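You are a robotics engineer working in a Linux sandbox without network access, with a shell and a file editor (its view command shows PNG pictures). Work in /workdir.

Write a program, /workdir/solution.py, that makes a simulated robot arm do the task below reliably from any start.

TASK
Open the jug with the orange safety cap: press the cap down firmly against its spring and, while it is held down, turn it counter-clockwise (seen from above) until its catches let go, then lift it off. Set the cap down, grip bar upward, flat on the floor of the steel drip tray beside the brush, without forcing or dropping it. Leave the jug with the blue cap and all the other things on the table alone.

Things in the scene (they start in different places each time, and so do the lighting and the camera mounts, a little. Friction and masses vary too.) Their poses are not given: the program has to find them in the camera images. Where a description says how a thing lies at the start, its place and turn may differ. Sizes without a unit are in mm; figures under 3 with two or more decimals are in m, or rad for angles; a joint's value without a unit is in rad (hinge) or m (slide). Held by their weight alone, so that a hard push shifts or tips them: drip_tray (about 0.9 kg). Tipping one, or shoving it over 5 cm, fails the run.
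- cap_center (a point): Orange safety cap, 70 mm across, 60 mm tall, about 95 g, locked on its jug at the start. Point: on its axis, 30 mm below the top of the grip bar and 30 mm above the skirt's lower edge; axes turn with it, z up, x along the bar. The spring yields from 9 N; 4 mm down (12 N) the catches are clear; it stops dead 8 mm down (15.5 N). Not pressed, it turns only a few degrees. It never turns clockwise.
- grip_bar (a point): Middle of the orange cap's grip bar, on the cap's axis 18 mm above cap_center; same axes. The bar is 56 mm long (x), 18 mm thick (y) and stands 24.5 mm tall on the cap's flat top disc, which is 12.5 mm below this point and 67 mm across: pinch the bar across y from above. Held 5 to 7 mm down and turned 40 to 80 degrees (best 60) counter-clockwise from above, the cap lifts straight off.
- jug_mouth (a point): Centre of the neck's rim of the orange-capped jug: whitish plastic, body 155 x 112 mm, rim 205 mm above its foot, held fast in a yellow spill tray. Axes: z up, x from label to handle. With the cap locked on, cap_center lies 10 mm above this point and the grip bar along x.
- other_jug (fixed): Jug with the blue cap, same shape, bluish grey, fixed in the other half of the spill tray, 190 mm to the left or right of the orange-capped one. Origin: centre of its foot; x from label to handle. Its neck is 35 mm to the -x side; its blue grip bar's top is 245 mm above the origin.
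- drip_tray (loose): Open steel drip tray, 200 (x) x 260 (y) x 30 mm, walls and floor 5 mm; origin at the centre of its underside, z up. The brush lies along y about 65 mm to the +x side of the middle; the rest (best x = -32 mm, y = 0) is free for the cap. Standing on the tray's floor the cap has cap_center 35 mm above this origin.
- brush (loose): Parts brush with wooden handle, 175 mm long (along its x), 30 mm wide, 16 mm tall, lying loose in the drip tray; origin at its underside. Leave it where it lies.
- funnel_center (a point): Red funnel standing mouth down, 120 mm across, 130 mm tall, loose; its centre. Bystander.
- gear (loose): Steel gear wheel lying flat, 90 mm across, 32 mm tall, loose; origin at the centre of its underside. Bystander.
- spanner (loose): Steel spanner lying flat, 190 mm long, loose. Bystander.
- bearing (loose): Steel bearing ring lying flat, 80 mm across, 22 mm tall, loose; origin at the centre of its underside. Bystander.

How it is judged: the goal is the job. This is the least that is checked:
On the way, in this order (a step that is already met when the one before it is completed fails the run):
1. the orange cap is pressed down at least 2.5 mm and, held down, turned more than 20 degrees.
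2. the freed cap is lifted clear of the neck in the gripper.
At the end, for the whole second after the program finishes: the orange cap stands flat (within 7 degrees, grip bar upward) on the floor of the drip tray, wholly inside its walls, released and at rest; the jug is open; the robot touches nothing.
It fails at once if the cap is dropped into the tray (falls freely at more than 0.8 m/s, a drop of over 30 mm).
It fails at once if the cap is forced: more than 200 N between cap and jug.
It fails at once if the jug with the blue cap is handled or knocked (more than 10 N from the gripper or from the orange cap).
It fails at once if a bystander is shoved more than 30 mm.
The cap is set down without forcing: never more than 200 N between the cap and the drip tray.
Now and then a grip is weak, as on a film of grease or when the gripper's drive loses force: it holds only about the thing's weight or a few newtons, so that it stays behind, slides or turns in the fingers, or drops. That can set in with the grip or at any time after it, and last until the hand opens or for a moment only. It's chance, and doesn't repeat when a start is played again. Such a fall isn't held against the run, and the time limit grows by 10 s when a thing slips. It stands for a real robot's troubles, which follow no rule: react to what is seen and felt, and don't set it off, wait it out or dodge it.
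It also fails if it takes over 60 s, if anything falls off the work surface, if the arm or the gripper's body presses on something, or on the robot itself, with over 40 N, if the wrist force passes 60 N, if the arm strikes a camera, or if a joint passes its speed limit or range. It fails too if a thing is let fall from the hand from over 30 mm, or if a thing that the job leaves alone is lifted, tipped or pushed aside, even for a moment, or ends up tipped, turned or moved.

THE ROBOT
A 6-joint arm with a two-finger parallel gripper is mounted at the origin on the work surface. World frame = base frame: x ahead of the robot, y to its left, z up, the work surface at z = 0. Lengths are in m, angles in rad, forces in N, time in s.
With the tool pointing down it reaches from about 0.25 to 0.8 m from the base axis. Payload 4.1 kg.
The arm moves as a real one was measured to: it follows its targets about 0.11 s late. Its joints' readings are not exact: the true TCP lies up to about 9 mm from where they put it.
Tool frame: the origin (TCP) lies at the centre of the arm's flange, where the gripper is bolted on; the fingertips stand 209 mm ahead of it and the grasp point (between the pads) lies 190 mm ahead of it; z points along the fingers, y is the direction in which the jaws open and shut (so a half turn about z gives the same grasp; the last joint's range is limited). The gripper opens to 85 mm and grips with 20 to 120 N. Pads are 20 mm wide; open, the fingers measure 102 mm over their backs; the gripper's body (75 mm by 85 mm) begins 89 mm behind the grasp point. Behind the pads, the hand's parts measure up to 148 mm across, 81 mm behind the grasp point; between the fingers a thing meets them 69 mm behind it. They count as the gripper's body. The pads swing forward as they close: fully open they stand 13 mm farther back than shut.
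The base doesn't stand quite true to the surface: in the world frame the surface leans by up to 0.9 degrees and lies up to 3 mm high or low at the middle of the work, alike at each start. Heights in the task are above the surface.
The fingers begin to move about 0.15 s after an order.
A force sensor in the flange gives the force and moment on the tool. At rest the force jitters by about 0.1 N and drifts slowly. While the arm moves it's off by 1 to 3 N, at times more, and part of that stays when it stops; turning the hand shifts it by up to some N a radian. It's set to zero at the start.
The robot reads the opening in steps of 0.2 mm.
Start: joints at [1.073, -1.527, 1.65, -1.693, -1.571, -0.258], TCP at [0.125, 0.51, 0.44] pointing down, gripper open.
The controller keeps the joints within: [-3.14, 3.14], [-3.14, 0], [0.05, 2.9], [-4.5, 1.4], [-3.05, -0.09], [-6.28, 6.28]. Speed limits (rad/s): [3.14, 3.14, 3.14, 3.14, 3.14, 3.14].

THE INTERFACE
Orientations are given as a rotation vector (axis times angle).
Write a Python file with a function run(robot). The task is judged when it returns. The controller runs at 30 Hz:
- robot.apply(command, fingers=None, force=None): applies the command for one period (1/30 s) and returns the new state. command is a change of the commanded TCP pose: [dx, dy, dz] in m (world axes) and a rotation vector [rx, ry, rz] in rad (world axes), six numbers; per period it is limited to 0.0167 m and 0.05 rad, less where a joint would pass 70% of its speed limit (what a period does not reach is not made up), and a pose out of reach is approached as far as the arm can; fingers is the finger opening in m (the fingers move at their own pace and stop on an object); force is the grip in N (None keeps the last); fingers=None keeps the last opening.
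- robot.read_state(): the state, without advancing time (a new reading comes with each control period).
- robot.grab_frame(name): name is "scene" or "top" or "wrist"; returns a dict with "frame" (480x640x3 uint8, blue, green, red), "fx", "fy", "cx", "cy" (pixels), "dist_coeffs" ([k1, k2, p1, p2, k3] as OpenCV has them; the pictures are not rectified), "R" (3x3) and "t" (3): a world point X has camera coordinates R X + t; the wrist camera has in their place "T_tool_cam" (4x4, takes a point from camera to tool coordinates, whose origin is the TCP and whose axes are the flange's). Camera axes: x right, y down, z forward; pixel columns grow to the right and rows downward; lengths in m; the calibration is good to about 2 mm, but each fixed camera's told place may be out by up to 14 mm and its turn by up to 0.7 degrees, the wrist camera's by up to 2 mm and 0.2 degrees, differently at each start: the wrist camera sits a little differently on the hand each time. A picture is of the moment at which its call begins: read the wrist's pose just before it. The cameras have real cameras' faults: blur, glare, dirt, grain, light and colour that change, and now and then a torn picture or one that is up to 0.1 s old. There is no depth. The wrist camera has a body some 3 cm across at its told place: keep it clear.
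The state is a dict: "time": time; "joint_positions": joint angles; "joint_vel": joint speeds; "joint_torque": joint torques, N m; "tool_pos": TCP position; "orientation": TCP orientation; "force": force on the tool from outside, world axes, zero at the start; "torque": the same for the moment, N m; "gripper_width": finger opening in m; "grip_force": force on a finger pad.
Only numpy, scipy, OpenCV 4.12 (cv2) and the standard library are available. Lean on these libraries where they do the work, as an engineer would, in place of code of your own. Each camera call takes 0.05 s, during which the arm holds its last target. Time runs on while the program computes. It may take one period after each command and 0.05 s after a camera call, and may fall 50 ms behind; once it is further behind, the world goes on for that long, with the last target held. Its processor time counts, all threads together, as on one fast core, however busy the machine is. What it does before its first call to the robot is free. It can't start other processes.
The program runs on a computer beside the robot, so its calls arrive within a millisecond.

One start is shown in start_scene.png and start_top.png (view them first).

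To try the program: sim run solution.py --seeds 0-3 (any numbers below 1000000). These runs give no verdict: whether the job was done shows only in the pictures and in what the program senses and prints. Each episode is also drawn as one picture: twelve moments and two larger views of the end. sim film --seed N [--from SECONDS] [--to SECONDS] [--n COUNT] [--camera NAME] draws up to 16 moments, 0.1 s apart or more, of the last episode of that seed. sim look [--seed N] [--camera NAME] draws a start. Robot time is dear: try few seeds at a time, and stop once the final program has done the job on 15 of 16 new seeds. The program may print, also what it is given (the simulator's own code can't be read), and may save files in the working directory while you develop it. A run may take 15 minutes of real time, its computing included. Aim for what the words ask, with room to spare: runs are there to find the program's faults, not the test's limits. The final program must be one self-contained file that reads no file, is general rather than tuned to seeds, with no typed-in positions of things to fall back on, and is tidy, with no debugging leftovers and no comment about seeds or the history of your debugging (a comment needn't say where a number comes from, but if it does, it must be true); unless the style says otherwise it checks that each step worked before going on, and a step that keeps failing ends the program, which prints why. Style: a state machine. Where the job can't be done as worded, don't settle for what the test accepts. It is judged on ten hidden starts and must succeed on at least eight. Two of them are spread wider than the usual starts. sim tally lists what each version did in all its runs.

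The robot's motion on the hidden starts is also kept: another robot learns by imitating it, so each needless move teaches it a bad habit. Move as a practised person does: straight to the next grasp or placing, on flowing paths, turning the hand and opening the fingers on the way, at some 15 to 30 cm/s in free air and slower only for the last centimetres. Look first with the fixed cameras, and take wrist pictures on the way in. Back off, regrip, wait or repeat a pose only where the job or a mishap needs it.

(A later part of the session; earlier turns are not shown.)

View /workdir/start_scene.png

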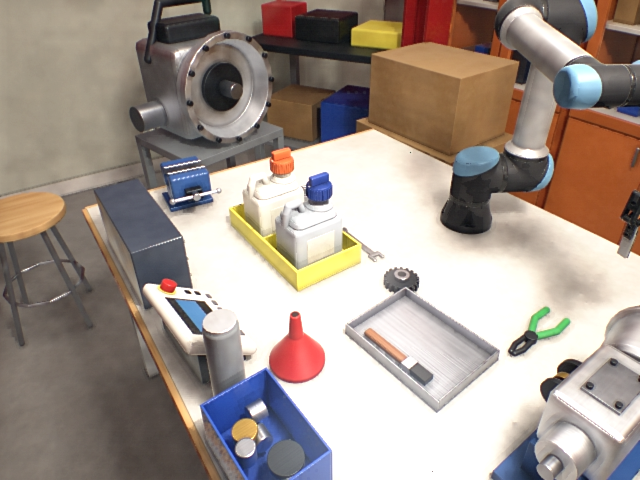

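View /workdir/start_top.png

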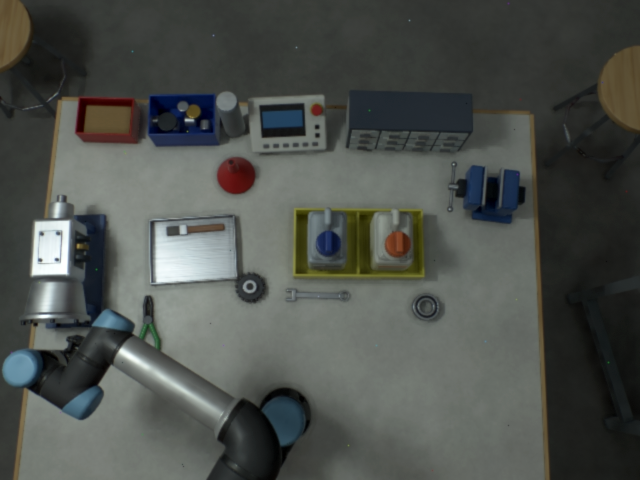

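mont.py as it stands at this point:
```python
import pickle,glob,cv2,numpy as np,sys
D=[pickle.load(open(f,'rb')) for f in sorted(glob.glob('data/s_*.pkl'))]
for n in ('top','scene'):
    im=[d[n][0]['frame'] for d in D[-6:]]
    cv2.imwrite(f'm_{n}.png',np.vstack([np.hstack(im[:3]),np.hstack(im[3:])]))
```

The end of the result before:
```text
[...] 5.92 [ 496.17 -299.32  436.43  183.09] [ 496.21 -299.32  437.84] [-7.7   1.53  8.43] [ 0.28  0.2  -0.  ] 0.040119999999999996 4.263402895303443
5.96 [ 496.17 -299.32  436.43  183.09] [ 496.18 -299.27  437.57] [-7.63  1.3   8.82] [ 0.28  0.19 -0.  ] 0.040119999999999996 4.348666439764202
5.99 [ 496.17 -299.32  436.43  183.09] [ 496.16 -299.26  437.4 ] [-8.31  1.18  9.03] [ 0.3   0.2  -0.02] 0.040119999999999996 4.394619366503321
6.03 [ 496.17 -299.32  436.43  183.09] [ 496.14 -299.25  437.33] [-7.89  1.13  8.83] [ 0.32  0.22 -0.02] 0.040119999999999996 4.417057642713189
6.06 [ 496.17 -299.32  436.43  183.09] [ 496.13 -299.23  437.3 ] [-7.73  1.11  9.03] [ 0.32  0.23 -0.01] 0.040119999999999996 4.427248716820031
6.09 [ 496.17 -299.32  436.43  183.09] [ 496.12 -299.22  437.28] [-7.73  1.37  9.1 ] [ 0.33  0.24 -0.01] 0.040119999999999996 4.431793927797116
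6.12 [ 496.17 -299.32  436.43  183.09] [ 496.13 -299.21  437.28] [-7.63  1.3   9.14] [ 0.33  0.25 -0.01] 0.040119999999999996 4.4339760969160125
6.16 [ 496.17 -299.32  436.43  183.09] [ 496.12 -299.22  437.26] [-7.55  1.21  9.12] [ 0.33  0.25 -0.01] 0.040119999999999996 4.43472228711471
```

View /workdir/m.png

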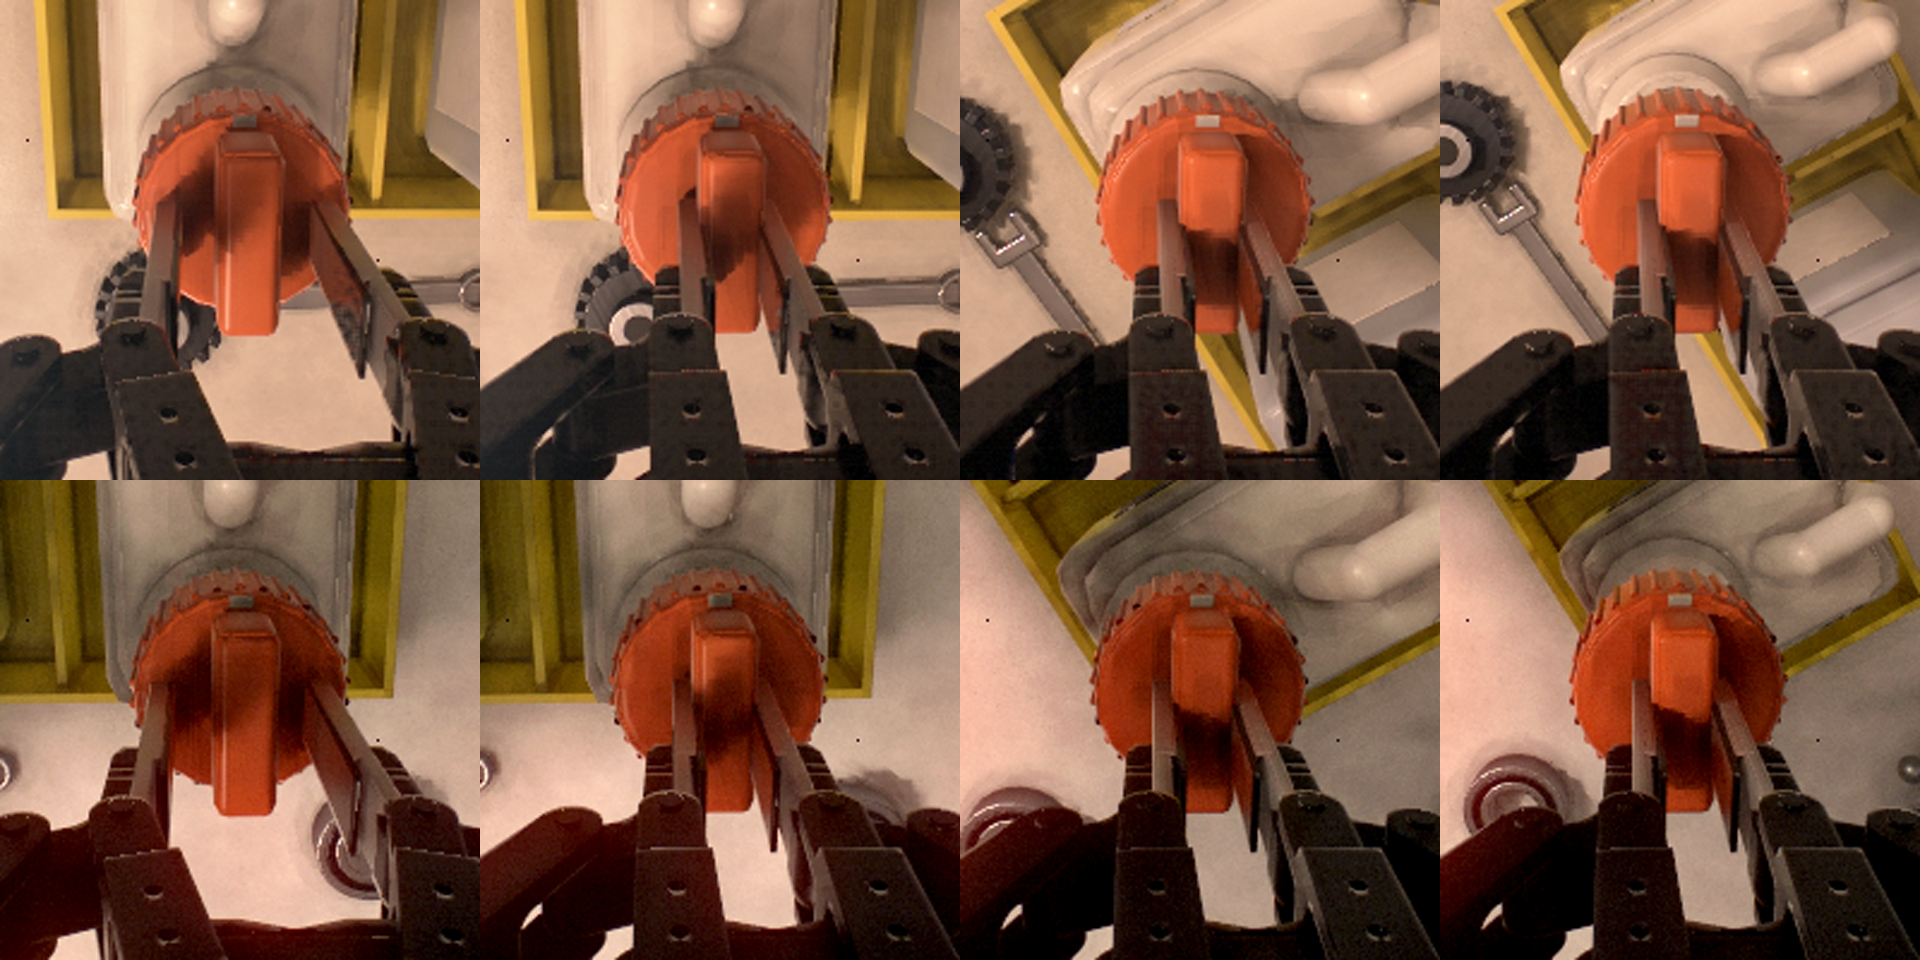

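```bash
cd /workdir; cat > solution.py <<'E'
"""Open the jug with the orange safety cap and stand the cap in the drip tray.

The fixed cameras give first places for cap and tray, the wrist camera refines
them on the way, and the force sensor guards every contact. The class Job is
the state machine. Units are m, rad, N and s.
"""
from collections import Counter, deque

import cv2
import numpy as np
from scipy.optimize import least_squares
from scipy.spatial.transform import Rotation

cv2.setNumThreads(1)

# Heights on the cap are counted from its centre.
CAP_RADIUS = 0.035
CAP_HALF_HEIGHT = 0.030
DISC_HEIGHT = 0.0055
CAP_ON_JUG = 0.223              # centre of a locked cap above the table
CAP_IN_TRAY = 0.035             # centre of the cap standing in the drip tray
JUG_SPACING = 0.190
TRAY_HALF = np.array([0.100, 0.130])
TRAY_RIM = 0.030
TRAY_WALL = 0.005
TRAY_SPOT = np.array([-0.030, 0.0])
BRUSH_EDGE = 0.050              # the brush's near side along the tray's x

PERIOD = 1 / 30
SPEED = 0.27
CREEP = 0.02
HAND_OPEN = 0.085
HAND_READY = 0.032
GRIP = 60.0
SEATED = 0.2085 + DISC_HEIGHT   # TCP above cap centre, fingertips on the disc
HOLD_WIDTH = (0.009, 0.021)     # opening with the bar between the pads
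PRESS_DEPTH = 0.006
TURN = np.radians(60)
FREE_TURN = np.radians(48)      # turned this far, the cap needs no more turning
MAX_TRIES = 5


# ---------------------------------------------------------------- geometry

def turn2(angle):
    c, s = np.cos(angle), np.sin(angle)
    return np.array([[c, -s], [s, c]])


def nearest_half_turn(angle, reference):
    """The angle, give or take half turns, that lies nearest to the reference."""
    return reference + (angle - reference + np.pi / 2) % np.pi - np.pi / 2


def heading(vector):
    return np.arctan2(vector[1], vector[0])


def ring(radius, z):
    a = np.linspace(0, 2 * np.pi, 36, endpoint=False)
    return np.c_[radius * np.cos(a), radius * np.sin(a), np.full_like(a, z)]


# Convex parts of the cap as their coloured outline appears in a picture.
DISC_POINTS = np.vstack([ring(0.0336, 0.0), ring(0.0327, DISC_HEIGHT)])
BAR_POINTS = np.array([[sx * x, sy * y, z] for sx in (-1, 1) for sy in (-1, 1) for x, y, z in (
    (0.0275, 0.009, DISC_HEIGHT), (0.0275, 0.007, 0.028), (0.0255, 0.009, 0.028), (0.0255, 0.007, 0.030))])


# -------------------------------------------------------------- perception

class View:
    """One picture together with the camera's place in the world."""

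    def __init__(self, shot, state):
        self.image = shot["frame"]
        self.K = np.array([[shot["fx"], 0, shot["cx"]], [0, shot["fy"], shot["cy"]], [0, 0, 1.0]])
        self.distortion = np.asarray(shot["dist_coeffs"], float)
        if "T_tool_cam" in shot:
            mount = np.asarray(shot["T_tool_cam"])
            tool = Rotation.from_rotvec(state["orientation"]).as_matrix()
            self.R = (tool @ mount[:3, :3]).T
            self.eye = state["tool_pos"] + tool @ mount[:3, 3]
        else:
            self.R = np.asarray(shot["R"])
            self.eye = -self.R.T @ shot["t"]

    def project(self, points):
        local = (np.reshape(points, (-1, 3)) - self.eye) @ self.R.T
        pixels, _ = cv2.projectPoints(local, np.zeros(3), np.zeros(3), self.K, self.distortion)
        return pixels.reshape(np.shape(points)[:-1] + (2,))

    def on_plane(self, pixel, z):
        """The point at height z that a pixel looks at."""
        xy = cv2.undistortPoints(np.reshape(pixel, (1, 1, 2)).astype(float), self.K, self.distortion)
        ray = self.R.T @ np.append(xy, 1.0)
        return self.eye + ray * (z - self.eye[2]) / ray[2]

    def plan(self, centre, z, size, step, yaw=0.0):
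        """The picture resampled as a map of the plane at height z; columns run along yaw."""
        grid = np.zeros((3, 3))
        grid[:2, :2] = step * turn2(yaw)
        grid[:, 2] = np.append(centre - grid[:2, :2] @ (np.array(size) - 1) / 2, z) - self.eye
        maps = cv2.initUndistortRectifyMap(self.K, self.distortion, None, np.linalg.inv(self.R @ grid),
                                           size, cv2.CV_32FC1)
        return cv2.remap(self.image, *maps, cv2.INTER_LINEAR).astype(np.float32)


def white(image):
    """Colour of the light, taken from the brighter half of a picture, which is mostly table."""
    pixels = image[::4, ::4].reshape(-1, 3).astype(np.float32)
    pixels = pixels[(pixels.max(1) < 250) & (pixels.min(1) > 3)]
    if len(pixels) < 20:
        return np.ones(3, np.float32)
    pixels = pixels[pixels.sum(1) >= np.median(pixels.sum(1))]
    return np.median(pixels / pixels.mean(1, keepdims=True), axis=0)


def tint(image, hue, width):
    """Saturation of the pixels whose hue (degrees) is near the given one."""
    h, s, v = cv2.split(cv2.cvtColor(image / white(image), cv2.COLOR_BGR2HSV))
    return s * v / (v + 5) * np.clip(2 - np.abs((h - hue + 180) % 360 - 180) / width, 0, 1)


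def disc(radius):
    return cv2.getStructuringElement(cv2.MORPH_ELLIPSE, (2 * radius + 1, 2 * radius + 1))


# The map on which things are searched for covers the arm's reach ahead of the base.
MAP_CENTRE = np.array([0.5, 0.0])
MAP_CELLS = 260
MAP_STEP = 0.005
ORANGE, BLUE, WOOD = (18, 9), (228, 15), (20, 12)


def map_point(row, column, yaw=0.0):
    return MAP_CENTRE + turn2(yaw) @ (np.array([column, row]) - (MAP_CELLS - 1) / 2) * MAP_STEP


def cap_spots(view, z, colour):
    """Map of how much each place at height z looks like a cap-sized spot of one colour."""
    inner, outer = np.pad(disc(6), 5), disc(11) - np.pad(disc(8), 3)
    coloured = tint(view.plan(MAP_CENTRE, z, (MAP_CELLS, MAP_CELLS), MAP_STEP), *colour)
    return np.maximum(cv2.filter2D(coloured, -1, inner / inner.sum() - outer / outer.sum()), 0)


def find_jug_caps(top, scene):
    """Places of the orange and the blue cap: spots both cameras agree on, a jug's spacing apart."""
    found = []
    for colour in (ORANGE, BLUE):
        above, aside = (cap_spots(view, CAP_ON_JUG, colour) for view in (top, scene))
        score = np.sqrt(above * cv2.dilate(aside, disc(9)))
        peaks = np.argwhere((above == cv2.dilate(above, disc(6))) & (score > 0.08))
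        found.append([(score[i, j], map_point(i, j)) for i, j in peaks])
    pairs = [(a * b, orange, blue) for a, orange in found[0] for b, blue in found[1]
             if a > 0.18 and abs(np.linalg.norm(orange - blue) - JUG_SPACING) < 0.02]
    return max(pairs, key=lambda pair: pair[0])[1:] if pairs else None


def rectangle_score(grey):
    """Map of how well four edges of the tray's size, square to the map, surround each place."""
    half_x, half_y = np.round(TRAY_HALF / MAP_STEP).astype(int)
    across = np.abs(cv2.Sobel(grey, -1, 1, 0, scale=1 / 8)) - np.abs(cv2.Sobel(grey, -1, 0, 1, scale=1 / 8))
    across = np.clip(across, -0.08, 0.08)
    x = np.maximum(cv2.dilate(cv2.blur(across, (1, 2 * half_y - 3)), np.ones((1, 3))), 0.002)
    y = np.maximum(cv2.dilate(cv2.blur(-across, (2 * half_x - 3, 1)), np.ones((3, 1))), 0.002)
    sides = np.roll(x, half_x, 1) * np.roll(x, -half_x, 1) * np.roll(y, half_y, 0) * np.roll(y, -half_y, 0)
    return np.sqrt(np.sqrt(sides))


def find_tray(top, scene, jug_caps):
    """The drip tray's (x, y, yaw) from the fixed cameras; the brush's handle marks its +x side."""
    size = (MAP_CELLS, MAP_CELLS)
    greys = [cv2.resize(np.log(view.plan(MAP_CENTRE, 0.025, (2 * MAP_CELLS,) * 2, MAP_STEP / 2).mean(2) + 8),
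                        size, interpolation=cv2.INTER_AREA) for view in (top, scene)]
    free = np.ones(size, np.float32)
    for place in jug_caps:
        cell = (place - MAP_CENTRE) / MAP_STEP + (MAP_CELLS - 1) / 2
        cv2.circle(free, tuple(cell.astype(int)), int(0.14 / MAP_STEP), 0, -1)
    best, pose = 0.045, None
    for degrees in range(-90, 90, 4):
        turn = cv2.getRotationMatrix2D(((MAP_CELLS - 1) / 2,) * 2, degrees, 1)
        above, aside = (rectangle_score(cv2.warpAffine(grey, turn, size, borderMode=cv2.BORDER_REPLICATE))
                        for grey in greys)
        score = np.sqrt(above * cv2.dilate(aside, np.ones((15, 15)))) * cv2.warpAffine(free, turn, size)
        _, peak, _, (column, row) = cv2.minMaxLoc(score)
        if peak > best:
            best, pose = peak, np.append(map_point(row, column, np.radians(degrees)), np.radians(degrees))
    if pose is not None:
        wood = sum(tint(view.plan(pose[:2], 0.015, (60, 60), 0.004, pose[2]), *WOOD) for view in (top, scene))
        if wood[:, 7:25].sum() > wood[:, -25:-7].sum():
            pose[2] += np.pi
    return pose


def tray_in_sight(view, pose):
    """Whether the wrist camera sees the whole tray, clear of the fingers."""
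    corners = (TRAY_HALF * [[1, 1], [1, -1], [-1, -1], [-1, 1]]) @ turn2(pose[2]).T + pose[:2]
    u, v = view.project(np.c_[corners, np.full(4, TRAY_RIM)]).T
    return u.min() > 0 and u.max() < 640 and v.min() > -10 and v.max() < 290


def fit_tray(view, pose):
    """Refine the tray's pose on its outline in a wrist picture; None if the outline is faint."""
    step, reach = 0.002, 22
    half = np.round(TRAY_HALF / step).astype(int)
    size = tuple(2 * (half + reach + 4) + 1)
    best, fit = 0.15, None
    for yaw in pose[2] + np.radians([-3, 0, 3]):
        foot, rim = (np.log(cv2.GaussianBlur(view.plan(pose[:2], z, size, step, yaw), (0, 0), 0.8).sum(2) + 15)
                     for z in (0.0, TRAY_RIM))
        eye = turn2(-yaw) @ (view.eye[:2] - pose[:2])
        shift, strength = np.zeros(2), 1.0
        for axis in (0, 1):
            def edges(grey, at):
                strip = (grey.T if axis == 0 else grey)[:, reach + 14:-reach - 14]
                profile = np.abs(np.clip(2 * np.gradient(strip, axis=0), -0.3, 0.3).mean(1))
                middle = len(profile) // 2 + at
                return profile[middle - reach:middle + reach + 1]

            both = 1.0
            for side in (-1, 1):
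                outline = foot if side * eye[axis] > TRAY_HALF[axis] else rim
                match = edges(outline, side * half[axis]) + 0.4 * edges(rim, side * (half[axis] - 2))
                both = both * np.convolve(match, np.ones(3) / 3, "same")
            shift[axis] = (both.argmax() - reach) * step
            strength *= both.max() ** 0.25
        if strength > best:
            best, fit = strength, np.append(pose[:2] + turn2(yaw) @ shift, yaw)
    return fit


def cap_outline(view, guess, reach):
    """Outline, in pixels, of the orange patch that lies within reach of a point."""
    scale = view.K[0, 0] / np.linalg.norm(guess - view.eye)
    pixel, margin = view.project(guess), (0.05 + reach) * scale
    low = np.maximum(pixel - margin, 0).astype(int)
    high = np.minimum(pixel + margin, view.image.shape[1::-1]).astype(int)
    if (high - low).min() < margin:
        return None
    patch = view.image[low[1]:high[1], low[0]:high[0]] / white(view.image)
    b, g, r = cv2.split(cv2.GaussianBlur(patch, (0, 0), 0.6))
    redness = (r - g) / (r + g + b + 5)
    window = int(0.03 * scale) + 1
    level = cv2.blur(redness, (window, window)).max()
    if level < 0.08:
        return None
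    mask = cv2.resize(redness, None, fx=2, fy=2) > 0.4 * level
    contours, _ = cv2.findContours(mask.astype(np.uint8), cv2.RETR_EXTERNAL, cv2.CHAIN_APPROX_NONE)
    outline = max(contours, key=cv2.contourArea)[:, 0]
    return (outline[np.linspace(0, len(outline) - 1, 120).astype(int)] + 0.5) / 2 - 0.5 + low


def bar_heading(view, centre):
    """Direction of the grip bar: the one along which its two long edges show best."""
    grey = np.log(view.plan(centre[:2], centre[2] + 0.029, (81, 81), 0.001).sum(2) + 10)

    def score(degrees):
        turned = cv2.warpAffine(grey, cv2.getRotationMatrix2D((40, 40), float(degrees), 1), (81, 81))
        edges = np.abs(np.clip(np.gradient(turned[:, 18:63], axis=0), -0.06, 0.06).mean(1))
        return edges[28:35].max() + edges[46:53].max() + 0.5 * np.linalg.norm(edges[26:55])

    near = max(range(-90, 90, 3), key=score) + np.arange(-4, 5)
    scores = np.array([score(degrees) for degrees in near])
    return np.radians(np.average(near, weights=np.maximum(scores - scores.mean(), 1e-9)))


def outside(pixels, corners):
    """Signed distance of pixels from the convex hull of some corners."""
    hull = corners[cv2.convexHull(corners.astype(np.float32), returnPoints=False)[:, 0]]
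    sides = np.roll(hull, -1, 0) - hull
    normals = sides[:, ::-1] * [1, -1] / np.linalg.norm(sides, axis=1, keepdims=True)
    return (pixels @ normals.T - (normals * hull).sum(1)).max(1)


def fit_cap(view, guess, reach):
    """(x, y, z, yaw) of the upright cap in a wrist picture; None if its outline does not fit."""
    outline = cap_outline(view, guess, reach)
    if outline is None:
        return None
    middle = (outline.max(0) + outline.min(0)) / 2
    start = view.on_plane(middle, guess[2] + 0.003) - [0, 0, 0.003]
    yaw = bar_heading(view, start)
    bar = Rotation.from_euler("z", yaw).apply(BAR_POINTS)
    # The skirt is seen at a grazing angle and loses its colour, so its side is left out.
    foot = view.project(start - [0, 0, CAP_HALF_HEIGHT]) - view.project(start)
    spokes = outline - middle
    outline = outline[spokes @ foot < 0.35 * np.linalg.norm(foot) * np.linalg.norm(spokes, axis=1)]
    if len(outline) < 30:
        return None

    def misfit(centre):
        return np.minimum(outside(outline, view.project(DISC_POINTS + centre)),
                          outside(outline, view.project(bar + centre)))

    fit = least_squares(misfit, start, loss="cauchy", f_scale=0.7, x_scale=[0.001, 0.001, 0.003],
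                        max_nfev=12, xtol=1e-4, ftol=1e-3)
    if np.mean(np.abs(fit.fun) < 1.2) < 0.7 or abs(fit.x[2] - guess[2]) > 0.03:
        return None
    return np.append(fit.x, yaw)


# ------------------------------------------------------------------ motion

def eased(duration, ramp):
    """Progress over time of a stroke with smooth ramps and a steady middle."""
    ramp = min(ramp, duration / 2)

    def covered(t):
        t = max(t, 0.0)
        run = (t - ramp / np.pi * np.sin(np.pi * t / ramp)) / 2 if t < ramp else t - ramp / 2
        return run / (duration - ramp)

    return lambda t: covered(t) if t < duration / 2 else 1 - covered(duration - t)


class Arm:
    """Drives the downward-pointing hand's (x, y, z, yaw) as a sum of overlapping strokes."""

    def __init__(self, robot):
        self.robot = robot
        self.state = robot.read_state()
        self.sent_position = np.array(self.state["tool_pos"])
        self.sent_rotation = Rotation.from_rotvec(self.state["orientation"])
        self.origin = np.append(self.sent_position, heading(self.sent_rotation.apply([1, 0, 0])))
        self.strokes = []
        self.fingers = HAND_OPEN
        self.readings = deque([np.zeros(6)], maxlen=10)

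    @property
    def time(self):
        return self.robot.read_state()["time"]

    @property
    def position(self):
        return self.state["tool_pos"]

    @property
    def width(self):
        return self.state["gripper_width"]

    @property
    def goal(self):
        return self.target(np.inf)

    @property
    def time_left(self):
        return max([end for _, _, end, _ in self.strokes], default=0.0) - self.time

    def target(self, time):
        return self.origin + sum(shift * progress(min(time, end) - start)
                                 for shift, start, end, progress in self.strokes)

    def move(self, duration, xy=None, z=None, yaw=None, delay=0.0, ramp=0.6):
        """Add a stroke that brings the goal to the coordinates given."""
        goal = self.goal
        shift = np.zeros(4)
        for index, value in ((slice(0, 2), xy), (2, z), (3, yaw)):
            if value is not None:
                shift[index] = value - goal[index]
        start = self.time + delay
        self.strokes.append((shift, start, start + duration, eased(duration, ramp)))

    def halt(self, duration=0.0):
        """Drop all strokes and brake over the given time."""
        now = self.time
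        here = self.target(now)
        velocity = (here - self.target(now - PERIOD)) / PERIOD
        self.origin, self.strokes = here, []
        if duration:
            self.strokes.append((velocity * duration / 2, now, now + duration,
                                 lambda t: 1 - (1 - t / duration) ** 2))

    def stop_at_height(self, z):
        """Stop at once and take back what the lagging arm has yet to travel beyond z."""
        self.halt()
        self.origin[2] = z

    def step(self):
        target = self.target(self.time + PERIOD)
        shift = target[:3] - self.sent_position
        turn = (Rotation.from_euler("xz", [np.pi, target[3]]) * self.sent_rotation.inv()).as_rotvec()
        shift *= 0.015 / max(np.linalg.norm(shift), 0.015)
        turn *= 0.048 / max(np.linalg.norm(turn), 0.048)
        self.sent_position += shift
        self.sent_rotation = Rotation.from_rotvec(turn) * self.sent_rotation
        self.state = self.robot.apply(np.r_[shift, turn], self.fingers, GRIP)
        self.readings.append(np.r_[self.state["force"], self.state["torque"]])

    def run(self, duration=None):
        """Step for a time, or until the strokes are done, yielding after each period."""
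        end = None if duration is None else self.time + duration
        while (self.time_left if end is None else end - self.time) > 1e-6:
            self.step()
            yield

    def finish(self, duration=None):
        for _ in self.run(duration):
            pass

    def steady_load(self):
        """Force and moment over the last third of a second."""
        return np.median(self.readings, axis=0)

    def give_way(self, unloaded):
        """Yield sideways. The moment tells a side load, as the force reading drifts with the hand's turn."""
        moment = (self.readings[-1] - unloaded)[3:5]
        size = np.linalg.norm(moment)
        if size > 0.4:
            self.origin[:2] += np.array([-moment[1], moment[0]]) / size * min(size - 0.4, 8) * 0.0009 * PERIOD

    def look(self, camera):
        state = self.robot.read_state()
        return View(self.robot.grab_frame(camera), state)


def travel_time(distance):
    return max(distance / SPEED + 0.6, 0.8)


# ----------------------------------------------------------- state machine

class GiveUp(Exception):
    pass


class Job:
    """Each state is a method that does one step, checks it and returns the next state."""

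    def __init__(self, robot):
        self.arm = Arm(robot)
        self.failures = Counter()
        self.cap = None             # (x, y, z, yaw) of the cap when last seen
        self.neck = None            # centre of the cap when locked on
        self.blue_cap = None
        self.locked_yaw = None
        self.freed = False
        self.rough_tray = None
        self.tray_fits = []
        self.next_glance = 0.0
        self.unloaded = np.zeros(6)
        self.held_size = None

    def run(self):
        state = self.survey
        try:
            while state is not None:
                print(f"{self.arm.time:5.1f} s  {state.__name__}")
                state = state()
            print("Done: the cap stands in the drip tray.")
        except GiveUp as reason:
            self.arm.halt(0.3)
            self.arm.finish()
            print(f"Gave up: {reason}.")

    def retry(self, reason, state):
        print(f"         {reason}")
        self.failures[reason] += 1
        if self.failures[reason] >= MAX_TRIES:
            raise GiveUp(f"{reason}, {MAX_TRIES} times")
        return state

    # Helpers shared by the states.

    @property
    def tray(self):
        return np.median(self.tray_fits, axis=0) if len(self.tray_fits) >= 2 else self.rough_tray

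    @property
    def holding(self):
        return HOLD_WIDTH[0] < self.arm.width < HOLD_WIDTH[1]

    def glance_at_tray(self):
        """Take a few wrist pictures of the tray in passing."""
        arm = self.arm
        if len(self.tray_fits) >= 5 or arm.time < self.next_glance:
            return
        if tray_in_sight(View(self.wrist_camera, arm.state), self.rough_tray):
            fit = fit_tray(arm.look("wrist"), self.rough_tray)
            self.next_glance = arm.time + 0.25
            if fit is not None:
                self.tray_fits.append(fit)

    def held_cap_size(self):
        """Width in pixels of the cap in the hand; it shrinks as the cap slides out."""
        outline = cap_outline(self.arm.look("wrist"), self.arm.position - [0, 0, SEATED], 0.0)
        return 0.0 if outline is None else np.ptp(outline[:, 0])

    def creep_down(self, lowest, speed, threshold):
        """Let the descent under way run on slowly; returns the height of the first touch, or None."""
        arm = self.arm
        duration = (arm.goal[2] - lowest) / speed + 0.3
        arm.move(duration, z=lowest, delay=max(arm.time_left - 0.3, 0), ramp=0.3)
        self.unloaded = arm.steady_load()
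        for _ in arm.run():
            push = arm.readings[-1][2] - self.unloaded[2]
            if push > threshold:
                return arm.position[2]
            if push < threshold / 3:
                self.unloaded = arm.steady_load()
        return None

    def close_hand(self):
        """Close on the bar, giving way sideways; tells whether the bar is held."""
        arm = self.arm
        arm.fingers = 0.0
        widths = deque([np.inf], maxlen=3)
        for _ in arm.run(1.0):
            arm.give_way(self.unloaded)
            widths.append(arm.width)
            if arm.width < HOLD_WIDTH[1] and np.ptp(widths) < 0.0007 and arm.time_left <= 0:
                break
        return self.holding

    # The states.

    def survey(self):
        """Find both caps and the drip tray with the fixed cameras."""
        top, scene = self.arm.look("top"), self.arm.look("scene")
        caps = find_jug_caps(top, scene)
        if caps is None:
            return self.retry("the jugs' caps were not found", self.survey)
        self.rough_tray = find_tray(top, scene, caps)
        if self.rough_tray is None:
            return self.retry("the drip tray was not found", self.survey)
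        self.wrist_camera = self.arm.robot.grab_frame("wrist")
        orange, self.blue_cap = caps
        yaw = nearest_half_turn(heading(orange - self.blue_cap) + np.pi / 2, heading(orange))
        self.cap = np.array([*orange, CAP_ON_JUG, yaw])
        return self.travel

    def travel(self):
        """Swing over to the cap, above the jugs, looking at the tray on the way."""
        arm = self.arm
        duration = travel_time(np.linalg.norm(self.cap[:2] - arm.goal[:2]))
        arm.move(max(duration, abs(self.cap[3] - arm.goal[3]) + 0.6), xy=self.cap[:2], yaw=self.cap[3])
        arm.move(1.2, z=CAP_ON_JUG + SEATED + 0.09)
        for _ in arm.run(arm.time_left - 0.4):
            self.glance_at_tray()
        return self.aim

    def aim(self):
        """Sink towards the cap while wrist pictures line the hand up with its bar."""
        arm = self.arm
        hover = self.cap[2] + SEATED + 0.045
        arm.move(max(1.2, travel_time(abs(arm.goal[2] - hover))), z=hover)
        rough, fits, misses = self.cap.copy(), [], 0
        while True:
            fit = fit_cap(arm.look("wrist"), self.cap[:3], 0.015 if fits else 0.04)
            if fit is None:
                misses += 1
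            else:
                fit[3] = nearest_half_turn(fit[3], self.cap[3])
                fits.append(fit)
                self.cap = np.median(fits[-3:], axis=0)
                arm.move(0.5 + abs(self.cap[3] - arm.goal[3]), xy=self.cap[:2], yaw=self.cap[3])
            print("DBG", fit, arm.position)
            offset = arm.position - [*self.cap[:2], hover]
            if (len(fits) >= 3 and np.linalg.norm(offset[:2]) < 0.005 and offset[2] < 0.02
                    and np.all(np.abs(fits[-1] - self.cap) < [0.002, 0.002, 0.006, 0.05])):
                break
            if misses > 8 or len(fits) > 15:
                return self.retry("the wrist camera did not make out the cap", self.search)
            arm.finish(4 * PERIOD)
        if self.neck is None:
            self.neck, self.locked_yaw = self.cap[:3].copy(), self.cap[3]
            camera_error = self.cap[:2] - rough[:2]
            self.rough_tray[:2] += camera_error
            self.blue_cap += camera_error
        arm.fingers = HAND_READY
        return self.pinch if self.freed else self.press

    def press(self):
        """Seat the fingertips on the disc, pinch the bar and push the cap down on its spring."""
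        arm = self.arm
        seat = self.cap[2] + SEATED
        arm.move(0.9, z=seat + 0.005)
        touch = self.creep_down(seat - 0.014, CREEP, 5.0)
        print("DBG touch", touch, seat)
        if touch is None or touch > seat + 0.012:
            arm.stop_at_height(arm.position[2])
            return self.retry("the fingertips did not land on the cap's disc", self.let_go)
        arm.halt()
        arm.move(0.35, z=touch - PRESS_DEPTH, ramp=0.1)
        if not self.close_hand():
            return self.retry("the fingers did not close on the bar", self.let_go)
        push = arm.readings[-1][2] - self.unloaded[2]
        print("DBG push", push, arm.position, arm.width)
        if push < 9:
            return self.retry("the spring did not push back", self.let_go)
        if push > 19:
            arm.move(0.2, z=arm.position[2] + 0.001)
        return self.turn

    def turn(self):
        """Turn the pressed cap counter-clockwise; the pads stay flat on the bar only if it follows."""
        arm = self.arm
        turned = nearest_half_turn(self.cap[3] - self.locked_yaw, TURN / 2)
        width = arm.width
        arm.move((TURN - turned) + 0.35, yaw=self.cap[3] + TURN - turned, ramp=0.35)
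        for _ in arm.run():
            arm.give_way(self.unloaded)
            twist = arm.readings[-1][5] - self.unloaded[5]
            if arm.width > width + 0.0035 or abs(twist) > 0.8 or not self.holding:
                arm.halt()
                return self.retry("the cap did not turn with the hand", self.let_go)
        print("DBG turned", arm.readings[-1] - self.unloaded, arm.width, arm.goal)
        self.cap[3] = arm.goal[3]
        self.freed = True
        return self.lift

    def pinch(self):
        """Take the freed cap by its bar without pressing it."""
        arm = self.arm
        seat = self.cap[2] + SEATED
        arm.move(0.9, z=seat + 0.010)
        touch = self.creep_down(seat + 0.004, 0.012, 4.0)
        if touch is not None:
            arm.stop_at_height(touch + 0.002)
        if not self.close_hand():
            return self.retry("the fingers did not close on the bar", self.let_go)
        return self.lift

    def lift(self):
        """Draw the cap straight up, gently at first, until it is clear of the neck."""
        arm = self.arm
        self.held_size = self.held_cap_size()
        start = arm.goal[2]
        spot = self.tray[:2] + turn2(self.tray[2]) @ TRAY_SPOT
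        way, blue = spot - arm.goal[:2], self.blue_cap - arm.goal[:2]
        over_blue = np.linalg.norm(blue - way * np.clip(blue @ way / (way @ way), 0, 1)) < 0.16
        arm.move(0.6, z=start + 0.012)
        arm.move(1.1, z=self.neck[2] + SEATED + (0.095 if over_blue else 0.06), delay=0.3)
        for _ in arm.run():
            arm.give_way(self.unloaded)
            if arm.readings[-1][2] - self.unloaded[2] < -18:
                arm.stop_at_height(arm.position[2] - 0.002)
                self.freed = False
                return self.retry("the cap is still caught", self.let_go)
            if not self.holding:
                arm.halt(0.2)
                return self.retry("the cap stayed behind", self.let_go)
            if arm.position[2] > self.neck[2] + SEATED + 0.03:
                break
        return self.carry

    def carry(self):
        """Bring the cap over the free part of the tray and down towards its floor."""
        arm = self.arm
        self.spot = self.tray[:2] + turn2(self.tray[2]) @ TRAY_SPOT
        duration = travel_time(np.linalg.norm(self.spot - arm.goal[:2]))
        arm.move(duration, xy=self.spot)
        low = CAP_IN_TRAY + SEATED + 0.035
        arm.move(travel_time(arm.goal[2] - low), z=low, delay=max(duration - 0.7, 0.2))
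        for _ in arm.run(arm.time_left - 0.6):
            if not self.holding:
                arm.halt(0.4)
                return self.retry("the cap slipped out of the hand", self.search)
            self.glance_at_tray()
        print("DBG tray", self.rough_tray, np.array(self.tray_fits))
        return self.set_down

    def set_down(self):
        """Lower the cap until the floor is felt, slowly from higher up if it has slid in the fingers."""
        arm = self.arm
        floor = CAP_IN_TRAY + SEATED
        arm.move(0.6, xy=self.tray[:2] + turn2(self.tray[2]) @ TRAY_SPOT)
        size = self.held_cap_size()
        print("DBG size", size, self.held_size)
        if abs(size - self.held_size) < 0.03 * self.held_size:
            arm.move(0.8, z=floor + 0.012)
        touch = self.creep_down(floor - 0.02, 0.015, 4.0)
        print("DBG floor", touch, floor, arm.goal)
        if not self.holding:
            arm.halt()
            return self.retry("the cap slipped out of the hand", self.let_go)
        if touch is None:
            raise GiveUp("the tray's floor was not felt")
        arm.stop_at_height(touch)
        self.cap = np.array([*arm.goal[:2], touch - SEATED, arm.goal[3]])
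        return self.let_go

    def let_go(self):
        """Open the hand and rise to where the wrist camera sees the whole cap."""
        arm = self.arm
        arm.fingers = HAND_OPEN
        arm.move(0.9, z=max(arm.goal[2], self.cap[2] + SEATED + 0.07), delay=0.25)
        arm.finish()
        return self.inspect

    def inspect(self):
        """See where the released cap stands and choose what is left to do."""
        arm = self.arm
        for _ in range(4):
            fit = fit_cap(arm.look("wrist"), self.cap[:3], 0.025)
            if fit is not None:
                break
            arm.finish(3 * PERIOD)
        else:
            return self.retry("the cap is not where it was let go", self.search)
        fit[3] = nearest_half_turn(fit[3], arm.goal[3])
        self.cap = fit
        if np.linalg.norm(fit[:3] - self.neck) < 0.012:
            self.freed = nearest_half_turn(fit[3] - self.locked_yaw, TURN / 2) > FREE_TURN
            return self.aim
        local = turn2(-self.tray[2]) @ (fit[:2] - self.tray[:2])
        print("DBG final", fit, local)
        room = TRAY_HALF - TRAY_WALL - CAP_RADIUS
        if np.all(np.abs(local) < room) and local[0] < BRUSH_EDGE - CAP_RADIUS and fit[2] < CAP_IN_TRAY + 0.015:
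            return None
        return self.retry("the cap does not stand on the tray's free floor", self.aim)

    def search(self):
        raise GiveUp("lost")


def run(robot):
    Job(robot).run()
E
cat > dbg.py <<'E'

import pickle,time as _t
np.set_printoptions(precision=4,suppress=True,linewidth=160)
_run=run
class _R:
    def __init__(s,r): s.r=r; s.log=[]; s.pics=[]
    def read_state(s): return s.r.read_state()
    def apply(s,c,f=None,g=None):
        st=s.r.apply(c,f,g); s.log.append((st,c,f)); return st
    def grab_frame(s,n):
        st=s.r.read_state(); f=s.r.grab_frame(n); s.pics.append((n,f,st)); return f
def run(robot):
    r=_R(robot)
    try: _run(r)
    finally:
        for n in('wrist','top','scene'): r.grab_frame(n)
        name='/workdir/data/r_%d.pkl'%(_t.time_ns()//10**6%10**9); print(name)
        pickle.dump(dict(log=r.log,pics=r.pics),open(name,'wb'))
E
cat > t6.py <<'E'
import pickle,glob,time
from solution import *
np.set_printoptions(precision=3,suppress=True)
for f in sorted(glob.glob('data/s_*.pkl')):
    d=pickle.load(open(f,'rb')); a,b=View(d['top'][0],None),View(d['scene'][0],None)
    t=time.process_time();c=find_jug_caps(a,b); print(c,find_tray(a,b,c),time.process_time()-t)
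for f in sorted(glob.glob('data/e1_*')):
    d=pickle.load(open(f,'rb')); w=[p for p in d['pics'] if p[0]=='wrist']; pose=np.r_[d['tray'][1],d['tray'][2]]
    for p in w[:12]:
        v=View(p[1],p[2])
        if tray_in_sight(v,pose): t=time.process_time(); print(' tray',fit_tray(v,pose),round(time.process_time()-t,3))
    for p in w[-7:-2]:
        v=View(p[1],p[2]);t=time.process_time(); print(' cap',fit_cap(v,np.r_[d['cap'][0],.223],.04),round(time.process_time()-t,3))
E
python3 t6.py
```

```text
(array([ 0.482, -0.278]), array([ 0.443, -0.092])) [ 0.386  0.292 -0.175] 0.17699440499999985
(array([0.497, 0.013]), array([ 0.458, -0.173])) [ 0.373  0.33  -0.175] 0.2180349250000002
(array([ 0.458, -0.238]), array([ 0.458, -0.052])) [0.445 0.206 0.035] 0.21288423699999992
(array([ 0.448, -0.198]), array([ 0.438, -0.007])) [0.466 0.342 0.035] 0.21649927299999994
(array([ 0.562, -0.077]), array([ 0.527, -0.263])) [ 0.443  0.322 -0.175] 0.21897758199999995
(array([ 0.552, -0.318]), array([ 0.588, -0.133])) [ 0.395  0.365 -0.105] 0.21778542399999967
(array([ 0.497, -0.193]), array([ 0.502, -0.003])) [0.387 0.287 0.105] 0.22136135700000015
(array([0.468, 0.033]), array([ 0.448, -0.152])) [ 0.423  0.31  -0.035] 0.21985118999999997
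(array([ 0.527, -0.062]), array([ 0.552, -0.253])) [ 0.483  0.288 -0.035] 0.21875717099999958
(array([ 0.542, -0.147]), array([ 0.568, -0.333])) [ 0.539  0.205 -0.105] 0.22400473099999996
(array([ 0.507, -0.138]), array([ 0.477, -0.323])) [ 0.638  0.334 -0.175] 0.22567901400000023
(array([ 0.427, -0.128]), array([ 0.388, -0.312])) [0.471 0.346 0.105] 0.220336337
(array([0.588, 0.062]), array([ 0.557, -0.122])) [ 0.493  0.405 -0.175] 0.22138993299999976
(array([ 0.562, -0.242]), array([ 0.583, -0.052])) [0.525 0.216 0.105] 0.22577351499999976
 tray [ 0.359  0.352 -0.122] 0.01
 tray [ 0.363  0.349 -0.122] 0.01
 tray [ 0.371  0.348 -0.122] 0.01
 tray [ 0.375  0.352 -0.122] 0.009
 tray [ 0.377  0.349 -0.122] 0.009
 cap [ 0.493  0.016  0.221 -0.211] 0.021
 cap [ 0.493  0.016  0.222 -0.206] 0.02
 cap [ 0.493  0.015  0.223 -0.206] 0.018
 cap [ 0.493  0.015  0.223 -0.208] 0.02
 cap [ 0.493  0.015  0.223 -0.208] 0.02
 tray [0.444 0.377 0.035] 0.01
 tray [0.463 0.363 0.035] 0.01
 tray [0.459 0.359 0.035] 0.009
 cap [ 0.449 -0.181  0.22   0.051] 0.021
 cap [ 0.449 -0.181  0.221  0.053] 0.019
 cap [ 0.45  -0.181  0.222  0.044] 0.02
 cap [ 0.449 -0.181  0.221  0.039] 0.02
 cap [ 0.449 -0.181  0.221  0.027] 0.02
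 tray [ 0.396  0.279 -0.175] 0.01
 tray [ 0.407  0.275 -0.175] 0.01
 tray [ 0.403  0.276 -0.175] 0.01
 tray [ 0.405  0.271 -0.175] 0.01
 tray [ 0.406  0.269 -0.175] 0.01
 tray [ 0.406  0.269 -0.175] 0.01
 cap [ 0.5   -0.298  0.227  0.181] 0.021
 cap [ 0.5   -0.297  0.228  0.177] 0.021
 cap [ 0.499 -0.298  0.226  0.186] 0.019
 cap [ 0.499 -0.298  0.226  0.181] 0.019
 cap [ 0.499 -0.299  0.224  0.176] 0.021
 tray [ 0.372  0.378 -0.105] 0.009
 tray [ 0.374  0.375 -0.105] 0.009
 tray [ 0.374  0.381 -0.105] 0.01
 tray [ 0.388  0.38  -0.105] 0.01
 tray [ 0.385  0.346 -0.105] 0.009
 tray [ 0.392  0.396 -0.105] 0.009
 cap [ 0.542 -0.316  0.225 -0.192] 0.02
 cap [ 0.542 -0.317  0.226 -0.192] 0.02
 cap [ 0.542 -0.317  0.227 -0.193] 0.02
 cap [ 0.542 -0.317  0.226 -0.188] 0.02
 cap [ 0.542 -0.317  0.227 -0.197] 0.023
```

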